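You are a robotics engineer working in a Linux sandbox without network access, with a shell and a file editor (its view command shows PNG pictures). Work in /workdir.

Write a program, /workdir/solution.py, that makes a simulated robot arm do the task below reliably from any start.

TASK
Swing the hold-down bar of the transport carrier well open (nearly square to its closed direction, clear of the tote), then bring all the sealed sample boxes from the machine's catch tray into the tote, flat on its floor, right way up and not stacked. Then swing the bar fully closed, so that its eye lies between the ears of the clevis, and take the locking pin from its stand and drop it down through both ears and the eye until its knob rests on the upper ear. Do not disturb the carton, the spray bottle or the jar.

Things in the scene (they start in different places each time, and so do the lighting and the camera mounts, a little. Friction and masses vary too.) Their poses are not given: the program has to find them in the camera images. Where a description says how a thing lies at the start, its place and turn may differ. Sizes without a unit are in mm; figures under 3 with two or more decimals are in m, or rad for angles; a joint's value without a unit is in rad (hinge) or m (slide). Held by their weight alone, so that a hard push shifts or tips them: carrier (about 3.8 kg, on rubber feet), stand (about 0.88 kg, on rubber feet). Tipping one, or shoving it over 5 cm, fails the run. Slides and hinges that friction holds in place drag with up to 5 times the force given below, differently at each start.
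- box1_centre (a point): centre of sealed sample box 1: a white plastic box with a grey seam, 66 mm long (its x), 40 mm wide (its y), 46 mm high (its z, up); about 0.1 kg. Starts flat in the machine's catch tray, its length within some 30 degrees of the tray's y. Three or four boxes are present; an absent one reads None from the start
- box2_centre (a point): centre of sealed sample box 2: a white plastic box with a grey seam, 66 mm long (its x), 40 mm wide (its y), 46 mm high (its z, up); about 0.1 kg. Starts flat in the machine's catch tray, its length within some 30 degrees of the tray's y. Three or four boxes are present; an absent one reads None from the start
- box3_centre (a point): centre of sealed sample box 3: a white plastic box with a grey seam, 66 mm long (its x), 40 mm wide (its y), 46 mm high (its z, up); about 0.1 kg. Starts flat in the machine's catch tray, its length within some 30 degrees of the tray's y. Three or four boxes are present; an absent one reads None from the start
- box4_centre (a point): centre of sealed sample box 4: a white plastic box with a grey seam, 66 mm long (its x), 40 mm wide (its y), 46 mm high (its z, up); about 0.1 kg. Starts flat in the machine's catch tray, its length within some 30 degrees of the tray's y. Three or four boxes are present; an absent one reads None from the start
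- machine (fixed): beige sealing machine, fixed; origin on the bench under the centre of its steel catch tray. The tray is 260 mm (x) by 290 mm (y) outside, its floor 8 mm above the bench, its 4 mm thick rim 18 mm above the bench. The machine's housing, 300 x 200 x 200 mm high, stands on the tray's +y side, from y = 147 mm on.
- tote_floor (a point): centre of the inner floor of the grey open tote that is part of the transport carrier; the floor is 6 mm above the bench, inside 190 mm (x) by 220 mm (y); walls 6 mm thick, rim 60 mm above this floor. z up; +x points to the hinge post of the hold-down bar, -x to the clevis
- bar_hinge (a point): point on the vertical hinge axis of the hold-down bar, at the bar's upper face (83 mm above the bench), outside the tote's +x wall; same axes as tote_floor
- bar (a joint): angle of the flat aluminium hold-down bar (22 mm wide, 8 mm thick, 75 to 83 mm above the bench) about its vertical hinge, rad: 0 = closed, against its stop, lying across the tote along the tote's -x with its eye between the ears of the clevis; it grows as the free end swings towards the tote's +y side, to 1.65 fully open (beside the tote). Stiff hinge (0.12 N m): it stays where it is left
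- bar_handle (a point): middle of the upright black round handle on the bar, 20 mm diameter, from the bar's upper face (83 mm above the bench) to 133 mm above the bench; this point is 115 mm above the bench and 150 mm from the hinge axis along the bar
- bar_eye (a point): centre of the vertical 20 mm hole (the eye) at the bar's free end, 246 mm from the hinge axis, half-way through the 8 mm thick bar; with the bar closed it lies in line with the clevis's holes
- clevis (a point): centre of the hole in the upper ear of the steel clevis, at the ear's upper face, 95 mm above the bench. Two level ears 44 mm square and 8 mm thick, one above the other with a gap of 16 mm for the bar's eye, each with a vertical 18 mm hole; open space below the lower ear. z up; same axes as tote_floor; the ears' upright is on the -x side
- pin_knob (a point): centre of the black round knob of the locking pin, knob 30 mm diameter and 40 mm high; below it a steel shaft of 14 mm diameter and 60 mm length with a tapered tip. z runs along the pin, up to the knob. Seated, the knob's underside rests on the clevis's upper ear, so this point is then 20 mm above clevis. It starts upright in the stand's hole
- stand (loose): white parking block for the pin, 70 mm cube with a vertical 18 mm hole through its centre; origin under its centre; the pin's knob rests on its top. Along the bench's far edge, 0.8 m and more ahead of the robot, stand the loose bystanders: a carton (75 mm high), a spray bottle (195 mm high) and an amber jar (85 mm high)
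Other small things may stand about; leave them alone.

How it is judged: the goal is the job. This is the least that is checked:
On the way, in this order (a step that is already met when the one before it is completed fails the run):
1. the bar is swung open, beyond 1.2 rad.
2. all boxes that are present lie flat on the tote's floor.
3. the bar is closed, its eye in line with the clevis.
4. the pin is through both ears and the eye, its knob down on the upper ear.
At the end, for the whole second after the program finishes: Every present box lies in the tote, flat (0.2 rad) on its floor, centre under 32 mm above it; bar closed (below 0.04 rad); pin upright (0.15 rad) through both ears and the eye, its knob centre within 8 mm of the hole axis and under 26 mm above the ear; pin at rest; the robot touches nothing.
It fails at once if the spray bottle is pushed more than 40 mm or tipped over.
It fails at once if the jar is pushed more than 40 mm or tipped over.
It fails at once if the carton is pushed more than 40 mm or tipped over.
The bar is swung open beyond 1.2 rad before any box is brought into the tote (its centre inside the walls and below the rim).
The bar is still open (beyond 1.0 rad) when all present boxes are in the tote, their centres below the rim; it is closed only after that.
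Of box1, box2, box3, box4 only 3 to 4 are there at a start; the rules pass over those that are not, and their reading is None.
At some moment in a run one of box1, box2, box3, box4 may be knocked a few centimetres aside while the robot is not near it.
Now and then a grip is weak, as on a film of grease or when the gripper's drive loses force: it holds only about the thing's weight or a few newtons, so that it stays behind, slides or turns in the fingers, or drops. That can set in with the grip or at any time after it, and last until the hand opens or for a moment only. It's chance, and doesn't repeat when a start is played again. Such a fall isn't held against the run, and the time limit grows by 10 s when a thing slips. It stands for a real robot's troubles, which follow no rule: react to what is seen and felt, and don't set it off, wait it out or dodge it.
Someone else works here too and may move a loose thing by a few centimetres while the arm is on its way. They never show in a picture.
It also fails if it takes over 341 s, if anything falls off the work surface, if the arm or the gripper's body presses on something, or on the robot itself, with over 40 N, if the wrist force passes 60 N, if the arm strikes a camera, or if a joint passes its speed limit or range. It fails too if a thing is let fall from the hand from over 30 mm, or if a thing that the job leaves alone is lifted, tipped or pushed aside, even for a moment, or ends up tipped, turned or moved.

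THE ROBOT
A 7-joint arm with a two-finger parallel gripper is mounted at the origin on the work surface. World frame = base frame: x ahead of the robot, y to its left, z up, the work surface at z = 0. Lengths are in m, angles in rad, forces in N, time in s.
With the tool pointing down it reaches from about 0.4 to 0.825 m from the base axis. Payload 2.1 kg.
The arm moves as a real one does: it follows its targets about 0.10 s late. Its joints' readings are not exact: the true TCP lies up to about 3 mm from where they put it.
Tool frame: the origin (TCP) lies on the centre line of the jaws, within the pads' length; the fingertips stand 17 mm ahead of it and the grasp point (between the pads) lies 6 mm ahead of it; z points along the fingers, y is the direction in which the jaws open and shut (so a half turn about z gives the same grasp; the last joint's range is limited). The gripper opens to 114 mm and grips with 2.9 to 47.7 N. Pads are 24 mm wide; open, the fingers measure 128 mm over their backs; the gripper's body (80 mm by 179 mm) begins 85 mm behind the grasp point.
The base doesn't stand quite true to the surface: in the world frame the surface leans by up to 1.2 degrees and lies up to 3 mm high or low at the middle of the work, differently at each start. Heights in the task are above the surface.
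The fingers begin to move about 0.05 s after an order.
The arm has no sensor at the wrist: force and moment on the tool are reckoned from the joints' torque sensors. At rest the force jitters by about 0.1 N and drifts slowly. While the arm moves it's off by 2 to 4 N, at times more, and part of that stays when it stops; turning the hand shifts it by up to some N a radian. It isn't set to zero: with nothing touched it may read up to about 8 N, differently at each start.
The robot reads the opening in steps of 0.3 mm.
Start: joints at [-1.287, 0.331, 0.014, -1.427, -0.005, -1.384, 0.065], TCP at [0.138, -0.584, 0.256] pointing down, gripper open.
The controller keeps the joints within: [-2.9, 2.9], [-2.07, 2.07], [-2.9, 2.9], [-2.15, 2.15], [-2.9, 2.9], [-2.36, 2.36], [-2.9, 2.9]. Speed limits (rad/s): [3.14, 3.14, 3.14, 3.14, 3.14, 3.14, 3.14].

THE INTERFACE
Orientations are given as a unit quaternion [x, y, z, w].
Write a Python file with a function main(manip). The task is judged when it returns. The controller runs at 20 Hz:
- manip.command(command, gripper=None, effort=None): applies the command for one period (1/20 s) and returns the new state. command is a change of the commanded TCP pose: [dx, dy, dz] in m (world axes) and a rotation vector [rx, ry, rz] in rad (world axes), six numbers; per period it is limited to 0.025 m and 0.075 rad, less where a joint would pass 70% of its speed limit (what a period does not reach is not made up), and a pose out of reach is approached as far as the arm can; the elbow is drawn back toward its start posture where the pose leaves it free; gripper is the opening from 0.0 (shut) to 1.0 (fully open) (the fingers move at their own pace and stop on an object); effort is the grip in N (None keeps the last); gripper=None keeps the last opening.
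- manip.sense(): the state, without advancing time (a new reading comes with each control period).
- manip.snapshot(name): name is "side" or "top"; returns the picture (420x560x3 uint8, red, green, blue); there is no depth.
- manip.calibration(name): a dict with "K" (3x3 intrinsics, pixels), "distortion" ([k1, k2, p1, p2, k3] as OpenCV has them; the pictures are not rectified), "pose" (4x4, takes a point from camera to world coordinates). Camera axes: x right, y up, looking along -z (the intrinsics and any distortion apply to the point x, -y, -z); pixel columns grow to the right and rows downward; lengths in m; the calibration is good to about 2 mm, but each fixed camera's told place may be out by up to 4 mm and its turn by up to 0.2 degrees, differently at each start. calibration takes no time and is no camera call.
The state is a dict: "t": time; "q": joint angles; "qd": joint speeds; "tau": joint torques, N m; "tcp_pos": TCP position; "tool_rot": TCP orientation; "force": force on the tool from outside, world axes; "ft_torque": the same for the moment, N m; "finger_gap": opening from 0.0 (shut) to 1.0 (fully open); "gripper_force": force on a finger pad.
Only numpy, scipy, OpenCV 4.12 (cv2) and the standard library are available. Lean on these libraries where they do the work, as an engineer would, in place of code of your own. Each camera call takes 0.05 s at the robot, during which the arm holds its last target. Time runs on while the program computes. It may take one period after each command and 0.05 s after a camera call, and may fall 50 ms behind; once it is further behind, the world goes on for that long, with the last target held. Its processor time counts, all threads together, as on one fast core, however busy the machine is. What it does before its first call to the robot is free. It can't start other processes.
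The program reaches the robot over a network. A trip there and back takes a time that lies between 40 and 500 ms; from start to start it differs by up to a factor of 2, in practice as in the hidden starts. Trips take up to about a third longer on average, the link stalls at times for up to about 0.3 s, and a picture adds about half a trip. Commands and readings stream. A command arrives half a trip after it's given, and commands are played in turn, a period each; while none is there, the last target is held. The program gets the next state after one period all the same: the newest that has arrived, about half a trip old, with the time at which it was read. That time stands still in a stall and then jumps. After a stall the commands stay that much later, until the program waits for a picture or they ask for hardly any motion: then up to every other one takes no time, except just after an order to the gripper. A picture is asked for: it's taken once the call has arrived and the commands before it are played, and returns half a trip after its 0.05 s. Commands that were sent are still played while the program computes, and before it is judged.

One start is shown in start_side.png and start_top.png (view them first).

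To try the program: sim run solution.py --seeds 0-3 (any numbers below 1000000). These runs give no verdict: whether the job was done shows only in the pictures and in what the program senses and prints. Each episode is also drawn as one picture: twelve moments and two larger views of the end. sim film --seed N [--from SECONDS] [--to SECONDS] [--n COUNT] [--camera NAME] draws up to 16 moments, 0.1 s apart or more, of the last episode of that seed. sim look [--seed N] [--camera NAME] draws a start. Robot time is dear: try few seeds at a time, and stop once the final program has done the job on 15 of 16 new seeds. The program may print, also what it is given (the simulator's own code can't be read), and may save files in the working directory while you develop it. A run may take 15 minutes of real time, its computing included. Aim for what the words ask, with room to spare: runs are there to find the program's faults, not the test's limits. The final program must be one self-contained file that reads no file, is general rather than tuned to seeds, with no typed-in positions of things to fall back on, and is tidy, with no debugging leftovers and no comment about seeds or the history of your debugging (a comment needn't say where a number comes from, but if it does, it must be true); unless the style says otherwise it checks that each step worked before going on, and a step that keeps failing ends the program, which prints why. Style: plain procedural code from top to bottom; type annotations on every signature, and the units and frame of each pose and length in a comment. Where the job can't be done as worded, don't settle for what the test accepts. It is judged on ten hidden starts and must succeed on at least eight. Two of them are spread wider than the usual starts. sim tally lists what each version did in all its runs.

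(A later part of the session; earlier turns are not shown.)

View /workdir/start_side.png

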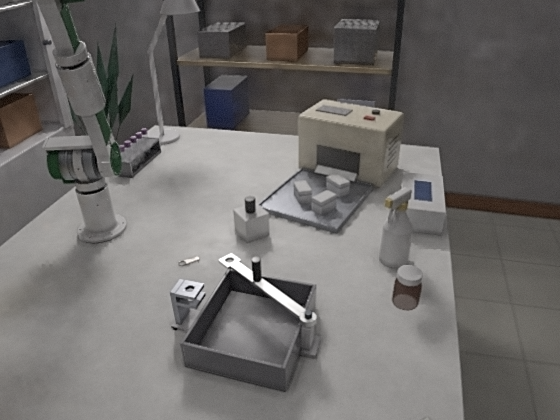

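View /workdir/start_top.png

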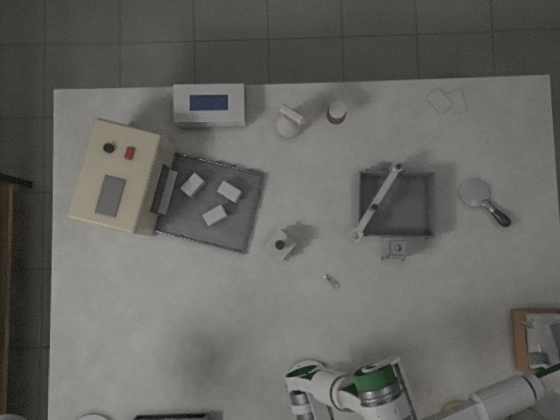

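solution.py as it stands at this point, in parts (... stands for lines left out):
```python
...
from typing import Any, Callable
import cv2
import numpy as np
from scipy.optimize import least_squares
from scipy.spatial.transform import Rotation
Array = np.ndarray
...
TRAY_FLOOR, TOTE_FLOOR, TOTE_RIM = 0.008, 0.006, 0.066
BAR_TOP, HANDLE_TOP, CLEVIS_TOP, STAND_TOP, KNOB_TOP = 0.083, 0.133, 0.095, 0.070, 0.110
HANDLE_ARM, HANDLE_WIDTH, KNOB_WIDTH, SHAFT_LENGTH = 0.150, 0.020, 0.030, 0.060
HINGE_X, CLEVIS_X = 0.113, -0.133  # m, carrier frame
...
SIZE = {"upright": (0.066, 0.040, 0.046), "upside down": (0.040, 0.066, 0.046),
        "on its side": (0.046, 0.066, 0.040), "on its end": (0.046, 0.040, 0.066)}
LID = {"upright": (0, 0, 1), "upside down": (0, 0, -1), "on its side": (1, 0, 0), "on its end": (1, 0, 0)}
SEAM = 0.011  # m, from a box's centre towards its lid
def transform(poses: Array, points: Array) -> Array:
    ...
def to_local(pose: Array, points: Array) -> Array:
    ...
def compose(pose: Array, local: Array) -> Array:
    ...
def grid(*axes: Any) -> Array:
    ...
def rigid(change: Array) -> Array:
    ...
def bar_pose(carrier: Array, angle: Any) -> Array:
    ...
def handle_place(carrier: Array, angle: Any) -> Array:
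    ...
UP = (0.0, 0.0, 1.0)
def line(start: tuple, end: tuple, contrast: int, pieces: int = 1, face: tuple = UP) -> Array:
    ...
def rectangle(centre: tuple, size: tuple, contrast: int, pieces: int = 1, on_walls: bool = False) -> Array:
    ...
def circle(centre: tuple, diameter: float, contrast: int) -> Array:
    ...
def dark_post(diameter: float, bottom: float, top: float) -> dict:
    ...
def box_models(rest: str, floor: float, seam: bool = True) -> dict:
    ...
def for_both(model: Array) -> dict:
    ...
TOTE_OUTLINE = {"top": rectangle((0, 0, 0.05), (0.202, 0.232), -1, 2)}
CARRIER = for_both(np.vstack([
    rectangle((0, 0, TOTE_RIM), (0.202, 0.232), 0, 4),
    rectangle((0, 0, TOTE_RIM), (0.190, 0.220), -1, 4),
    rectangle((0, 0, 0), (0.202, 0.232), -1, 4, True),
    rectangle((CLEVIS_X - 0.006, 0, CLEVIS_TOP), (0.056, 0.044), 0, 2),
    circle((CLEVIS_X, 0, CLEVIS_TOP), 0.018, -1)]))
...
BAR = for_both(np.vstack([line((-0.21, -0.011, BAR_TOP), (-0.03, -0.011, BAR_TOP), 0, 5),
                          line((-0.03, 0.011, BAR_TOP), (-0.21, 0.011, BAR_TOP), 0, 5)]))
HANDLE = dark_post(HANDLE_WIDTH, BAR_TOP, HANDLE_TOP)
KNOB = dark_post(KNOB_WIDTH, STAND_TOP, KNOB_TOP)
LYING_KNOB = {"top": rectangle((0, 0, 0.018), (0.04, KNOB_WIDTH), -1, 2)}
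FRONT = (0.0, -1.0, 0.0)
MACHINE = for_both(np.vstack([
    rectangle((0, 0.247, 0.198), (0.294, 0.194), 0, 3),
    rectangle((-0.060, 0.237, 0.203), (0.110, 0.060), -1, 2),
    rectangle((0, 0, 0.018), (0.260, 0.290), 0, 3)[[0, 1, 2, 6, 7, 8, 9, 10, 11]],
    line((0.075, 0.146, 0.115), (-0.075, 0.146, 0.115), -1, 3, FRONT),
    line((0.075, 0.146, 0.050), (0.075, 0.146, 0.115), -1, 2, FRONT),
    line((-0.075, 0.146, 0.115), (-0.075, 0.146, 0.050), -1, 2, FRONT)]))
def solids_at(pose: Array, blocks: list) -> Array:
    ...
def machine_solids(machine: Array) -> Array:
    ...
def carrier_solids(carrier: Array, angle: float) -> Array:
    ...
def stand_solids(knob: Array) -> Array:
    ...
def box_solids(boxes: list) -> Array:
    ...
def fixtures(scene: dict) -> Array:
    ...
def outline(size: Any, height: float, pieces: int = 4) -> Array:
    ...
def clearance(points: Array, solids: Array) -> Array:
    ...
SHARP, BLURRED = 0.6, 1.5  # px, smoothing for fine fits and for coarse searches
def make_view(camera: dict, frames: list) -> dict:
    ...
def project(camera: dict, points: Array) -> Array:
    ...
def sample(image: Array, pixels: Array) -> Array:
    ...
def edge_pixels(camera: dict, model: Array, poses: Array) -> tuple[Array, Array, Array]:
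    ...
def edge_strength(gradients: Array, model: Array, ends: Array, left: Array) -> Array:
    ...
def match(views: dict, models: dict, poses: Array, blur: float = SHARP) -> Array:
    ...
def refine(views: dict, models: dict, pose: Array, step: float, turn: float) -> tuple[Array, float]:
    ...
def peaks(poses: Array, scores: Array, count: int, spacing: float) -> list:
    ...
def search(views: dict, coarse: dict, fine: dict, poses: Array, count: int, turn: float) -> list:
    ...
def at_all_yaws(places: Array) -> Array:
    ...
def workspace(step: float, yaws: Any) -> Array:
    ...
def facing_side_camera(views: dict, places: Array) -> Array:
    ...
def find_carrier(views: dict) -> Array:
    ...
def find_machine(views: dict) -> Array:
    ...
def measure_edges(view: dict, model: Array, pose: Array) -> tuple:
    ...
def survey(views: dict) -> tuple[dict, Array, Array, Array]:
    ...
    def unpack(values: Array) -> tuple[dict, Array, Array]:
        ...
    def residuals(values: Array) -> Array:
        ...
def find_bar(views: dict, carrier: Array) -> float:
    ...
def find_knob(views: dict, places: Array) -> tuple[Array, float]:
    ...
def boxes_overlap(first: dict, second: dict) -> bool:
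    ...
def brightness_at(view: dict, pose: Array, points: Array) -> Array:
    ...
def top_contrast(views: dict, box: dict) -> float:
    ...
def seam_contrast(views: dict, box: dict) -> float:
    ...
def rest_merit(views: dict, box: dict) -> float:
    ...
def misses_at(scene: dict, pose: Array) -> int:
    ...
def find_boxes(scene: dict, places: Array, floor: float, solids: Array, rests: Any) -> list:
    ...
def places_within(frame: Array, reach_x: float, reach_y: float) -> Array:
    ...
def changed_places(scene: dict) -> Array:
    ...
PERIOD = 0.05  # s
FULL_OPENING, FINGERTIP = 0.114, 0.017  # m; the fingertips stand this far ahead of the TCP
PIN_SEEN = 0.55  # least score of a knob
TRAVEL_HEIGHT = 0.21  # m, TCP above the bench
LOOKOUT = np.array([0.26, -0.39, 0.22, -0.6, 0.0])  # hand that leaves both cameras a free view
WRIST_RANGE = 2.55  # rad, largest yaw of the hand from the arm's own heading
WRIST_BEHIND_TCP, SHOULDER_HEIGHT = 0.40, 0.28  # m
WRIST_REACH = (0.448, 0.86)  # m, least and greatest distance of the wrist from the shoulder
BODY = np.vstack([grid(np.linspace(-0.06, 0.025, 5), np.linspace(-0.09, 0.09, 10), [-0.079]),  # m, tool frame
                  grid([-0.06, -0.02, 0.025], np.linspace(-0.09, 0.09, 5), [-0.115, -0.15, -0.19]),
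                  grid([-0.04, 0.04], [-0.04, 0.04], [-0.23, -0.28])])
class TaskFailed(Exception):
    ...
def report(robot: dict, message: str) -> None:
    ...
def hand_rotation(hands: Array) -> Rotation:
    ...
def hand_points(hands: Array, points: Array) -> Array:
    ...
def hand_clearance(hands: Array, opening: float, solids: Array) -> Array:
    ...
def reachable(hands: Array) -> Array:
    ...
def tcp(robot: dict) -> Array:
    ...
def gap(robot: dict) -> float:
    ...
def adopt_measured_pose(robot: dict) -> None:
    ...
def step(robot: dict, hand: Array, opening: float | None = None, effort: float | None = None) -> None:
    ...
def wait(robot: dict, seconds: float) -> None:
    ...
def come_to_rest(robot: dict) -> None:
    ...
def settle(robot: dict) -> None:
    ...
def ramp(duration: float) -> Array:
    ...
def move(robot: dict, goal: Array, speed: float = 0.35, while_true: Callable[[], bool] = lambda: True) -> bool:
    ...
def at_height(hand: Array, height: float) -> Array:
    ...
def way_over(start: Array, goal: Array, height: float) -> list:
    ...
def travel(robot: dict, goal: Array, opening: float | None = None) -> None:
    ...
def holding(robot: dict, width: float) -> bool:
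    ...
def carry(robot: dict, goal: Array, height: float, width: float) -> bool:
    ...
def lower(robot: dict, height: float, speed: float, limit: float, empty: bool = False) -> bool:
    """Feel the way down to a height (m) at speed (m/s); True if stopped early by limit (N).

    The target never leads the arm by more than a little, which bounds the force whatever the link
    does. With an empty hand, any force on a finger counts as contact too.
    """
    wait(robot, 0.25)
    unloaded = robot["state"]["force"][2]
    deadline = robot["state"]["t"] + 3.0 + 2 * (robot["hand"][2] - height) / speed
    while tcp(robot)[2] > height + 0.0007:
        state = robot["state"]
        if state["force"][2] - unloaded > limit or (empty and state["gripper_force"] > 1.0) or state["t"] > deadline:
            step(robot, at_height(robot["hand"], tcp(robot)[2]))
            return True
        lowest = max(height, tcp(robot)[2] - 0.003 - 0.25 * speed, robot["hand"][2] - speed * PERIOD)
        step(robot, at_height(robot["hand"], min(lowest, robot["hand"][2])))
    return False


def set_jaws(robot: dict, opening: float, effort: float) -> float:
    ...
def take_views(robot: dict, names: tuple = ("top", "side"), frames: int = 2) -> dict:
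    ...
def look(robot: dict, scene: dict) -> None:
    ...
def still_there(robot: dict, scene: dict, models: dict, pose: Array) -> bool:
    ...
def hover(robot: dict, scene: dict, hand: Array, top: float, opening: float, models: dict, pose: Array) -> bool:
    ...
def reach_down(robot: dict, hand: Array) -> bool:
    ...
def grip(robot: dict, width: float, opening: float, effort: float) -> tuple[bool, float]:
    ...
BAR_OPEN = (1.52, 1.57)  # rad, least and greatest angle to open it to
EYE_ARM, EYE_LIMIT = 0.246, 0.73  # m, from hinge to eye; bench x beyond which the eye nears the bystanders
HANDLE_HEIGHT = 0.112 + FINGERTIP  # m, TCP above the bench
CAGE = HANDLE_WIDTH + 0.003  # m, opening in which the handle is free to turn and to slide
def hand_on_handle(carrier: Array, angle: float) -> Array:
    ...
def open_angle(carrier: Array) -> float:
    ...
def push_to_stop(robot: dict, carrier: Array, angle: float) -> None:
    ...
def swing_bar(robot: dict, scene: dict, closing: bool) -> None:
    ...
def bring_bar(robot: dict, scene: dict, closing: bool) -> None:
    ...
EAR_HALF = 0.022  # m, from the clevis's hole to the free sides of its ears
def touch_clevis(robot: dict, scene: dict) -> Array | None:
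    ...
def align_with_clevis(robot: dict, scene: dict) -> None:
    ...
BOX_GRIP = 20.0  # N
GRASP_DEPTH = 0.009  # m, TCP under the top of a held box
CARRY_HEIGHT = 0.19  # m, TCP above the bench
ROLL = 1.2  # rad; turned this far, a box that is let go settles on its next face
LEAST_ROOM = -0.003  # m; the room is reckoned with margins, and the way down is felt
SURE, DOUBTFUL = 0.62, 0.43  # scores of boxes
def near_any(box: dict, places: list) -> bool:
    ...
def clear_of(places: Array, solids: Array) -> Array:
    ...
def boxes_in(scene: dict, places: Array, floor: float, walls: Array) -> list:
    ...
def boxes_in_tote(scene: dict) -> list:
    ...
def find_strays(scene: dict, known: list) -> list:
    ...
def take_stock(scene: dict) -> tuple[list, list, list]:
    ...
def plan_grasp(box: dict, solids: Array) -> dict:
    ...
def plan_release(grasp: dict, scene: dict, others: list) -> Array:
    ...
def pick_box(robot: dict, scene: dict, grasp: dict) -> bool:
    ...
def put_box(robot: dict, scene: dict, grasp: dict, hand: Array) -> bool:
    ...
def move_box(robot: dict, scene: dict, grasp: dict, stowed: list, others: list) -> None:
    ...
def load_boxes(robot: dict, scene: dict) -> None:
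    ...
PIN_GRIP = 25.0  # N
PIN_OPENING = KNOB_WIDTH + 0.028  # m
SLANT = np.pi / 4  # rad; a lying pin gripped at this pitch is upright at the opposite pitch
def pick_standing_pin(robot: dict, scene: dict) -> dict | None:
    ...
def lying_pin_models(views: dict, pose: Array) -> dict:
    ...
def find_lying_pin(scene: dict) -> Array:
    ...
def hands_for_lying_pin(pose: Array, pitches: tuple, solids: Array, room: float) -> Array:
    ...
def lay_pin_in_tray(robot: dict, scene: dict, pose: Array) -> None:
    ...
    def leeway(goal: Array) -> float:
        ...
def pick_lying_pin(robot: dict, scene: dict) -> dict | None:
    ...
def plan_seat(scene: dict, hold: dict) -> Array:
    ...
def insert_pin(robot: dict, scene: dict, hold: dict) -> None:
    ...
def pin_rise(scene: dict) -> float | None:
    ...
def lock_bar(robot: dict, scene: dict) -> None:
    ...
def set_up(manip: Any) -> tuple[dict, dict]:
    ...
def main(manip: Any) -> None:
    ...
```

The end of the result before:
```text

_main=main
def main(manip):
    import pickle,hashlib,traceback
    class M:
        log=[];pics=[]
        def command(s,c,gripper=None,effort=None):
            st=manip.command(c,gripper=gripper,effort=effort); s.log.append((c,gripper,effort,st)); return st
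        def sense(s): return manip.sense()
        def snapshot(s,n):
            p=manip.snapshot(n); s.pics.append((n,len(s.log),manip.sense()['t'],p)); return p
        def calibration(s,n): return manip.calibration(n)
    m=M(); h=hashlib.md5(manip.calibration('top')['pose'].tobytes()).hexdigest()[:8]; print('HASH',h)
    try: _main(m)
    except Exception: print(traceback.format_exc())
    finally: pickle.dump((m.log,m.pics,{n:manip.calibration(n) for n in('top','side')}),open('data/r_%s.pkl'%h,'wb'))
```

```bash
cd /workdir && sed -i 's/    while tcp(robot)\[2\] > height + 0.0007:/    while robot["hand"][2] > height or tcp(robot)[2] > height + 0.002:/' part2.py && cat part1.py part2.py | grep -v '#DBG' > solution.py && grep -n 'height + 0.002' solution.py && sim run solution.py --seeds 100-103 2>&1 | tee final1.log
```

```text
681:    while robot["hand"][2] > height or tcp(robot)[2] > height + 0.002:
seed 100: ran (158.08 s, 5.81 s of it while the program computed)
  peaks (forces smoothed over 0.04 s; joint_speed as a share of its limit): {'wrist_N': 16.33, 'joint_speed': 0.45}; upsets: ['box4 knocked at 7.6 s']
  printed:
    [ 16.7 s] the bar stands at 1.53 rad
    [ 26.6 s] felt the clevis [2.2 3.2] mm from where it was seen
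    [ 26.6 s] boxes: 0 stowed, 3 to move, 0 doubtful
    [ 50.1 s] boxes: 1 stowed, 2 to move, 0 doubtful
    [ 60.2 s] the box slipped out of the jaws
    [ 65.2 s] boxes: 1 stowed, 2 to move, 0 doubtful
    [ 92.4 s] boxes: 2 stowed, 1 to move, 0 doubtful
    [117.2 s] boxes: 3 stowed, 0 to move, 0 doubtful
    [134.7 s] the bar stands at 0.00 rad
    [156.7 s] done
seed 101: ran (180.8 s, 4.53 s of it while the program computed)
  peaks (forces smoothed over 0.04 s; joint_speed as a share of its limit): {'wrist_N': 20.52, 'joint_speed': 0.41}; upsets: ['box1 knocked at 28.5 s']
  printed:
    [ 18.8 s] the bar stands at 1.55 rad
    [ 29.4 s] felt the clevis [ 0.6 -0.1] mm from where it was seen
    [ 29.4 s] boxes: 0 stowed, 4 to move, 0 doubtful
    [ 34.0 s] what the hand came for is no longer where it was seen
    [ 39.1 s] boxes: 0 stowed, 4 to move, 0 doubtful
    [ 64.7 s] boxes: 1 stowed, 3 to move, 0 doubtful
    [ 87.8 s] boxes: 2 stowed, 2 to move, 0 doubtful
    [112.3 s] boxes: 3 stowed, 1 to move, 0 doubtful
    [137.2 s] boxes: 4 stowed, 0 to move, 0 doubtful
    [156.4 s] the bar stands at -0.01 rad
    [179.3 s] done
seed 102: ran (146.19 s, 2.62 s of it while the program computed)
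  peaks (forces smoothed over 0.04 s; joint_speed as a share of its limit): {'wrist_N': 27.08, 'joint_speed': 0.41}; upsets: ['carrier was moved 26 mm at 4.1 s', 'box2 knocked at 10.1 s']
  printed:
    [  5.3 s] what the hand came for is no longer where it was seen
    [  8.5 s] the carrier has moved
    [  8.5 s] the bar stands at 0.59 rad
    [ 22.4 s] the bar stands at 1.55 rad
    [ 32.2 s] felt the clevis [-1.2  2.5] mm from where it was seen
    [ 32.2 s] boxes: 0 stowed, 3 to move, 0 doubtful
    [ 57.4 s] boxes: 1 stowed, 2 to move, 0 doubtful
    [ 82.0 s] boxes: 2 stowed, 0 to move, 1 doubtful
    [105.9 s] boxes: 3 stowed, 0 to move, 0 doubtful
    [123.0 s] the bar stands at -0.00 rad
    [144.7 s] done
seed 103: ran (139.12 s, 2.95 s of it while the program computed)
  peaks (forces smoothed over 0.04 s; joint_speed as a share of its limit): {'wrist_N': 13.93, 'joint_speed': 0.48}; upsets: ['carrier was moved 18 mm at 3.4 s', 'box3 knocked at 21.9 s']
  printed:
    [  4.6 s] what the hand came for is no longer where it was seen
    [  7.5 s] the carrier has moved
    [  7.5 s] the bar stands at 0.44 rad
    [ 21.2 s] the bar stands at 1.53 rad
    [ 30.8 s] felt the clevis [ 3.6 -6.8] mm from where it was seen
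    [ 30.8 s] boxes: 0 stowed, 3 to move, 0 doubtful
    [ 52.4 s] boxes: 1 stowed, 2 to move, 0 doubtful
    [ 61.9 s] no good grip: 6 N at 40 mm
    [ 77.0 s] boxes: 2 stowed, 1 to move, 0 doubtful
    [ 99.9 s] boxes: 3 stowed, 0 to move, 0 doubtful
    [116.8 s] the bar stands at -0.00 rad
    [137.7 s] done
seed 100 drawn, picture: /workdir/pics/film_70_100.png
seed 101 drawn, picture: /workdir/pics/film_70_101.png
seed 102 drawn, picture: /workdir/pics/film_70_102.png
seed 103 drawn, picture: /workdir/pics/film_70_103.png
4 run
```

View /workdir/pics/film_70_100.png

View /workdir/pics/film_70_101.png

View /workdir/pics/film_70_102.png

View /workdir/pics/film_70_103.png

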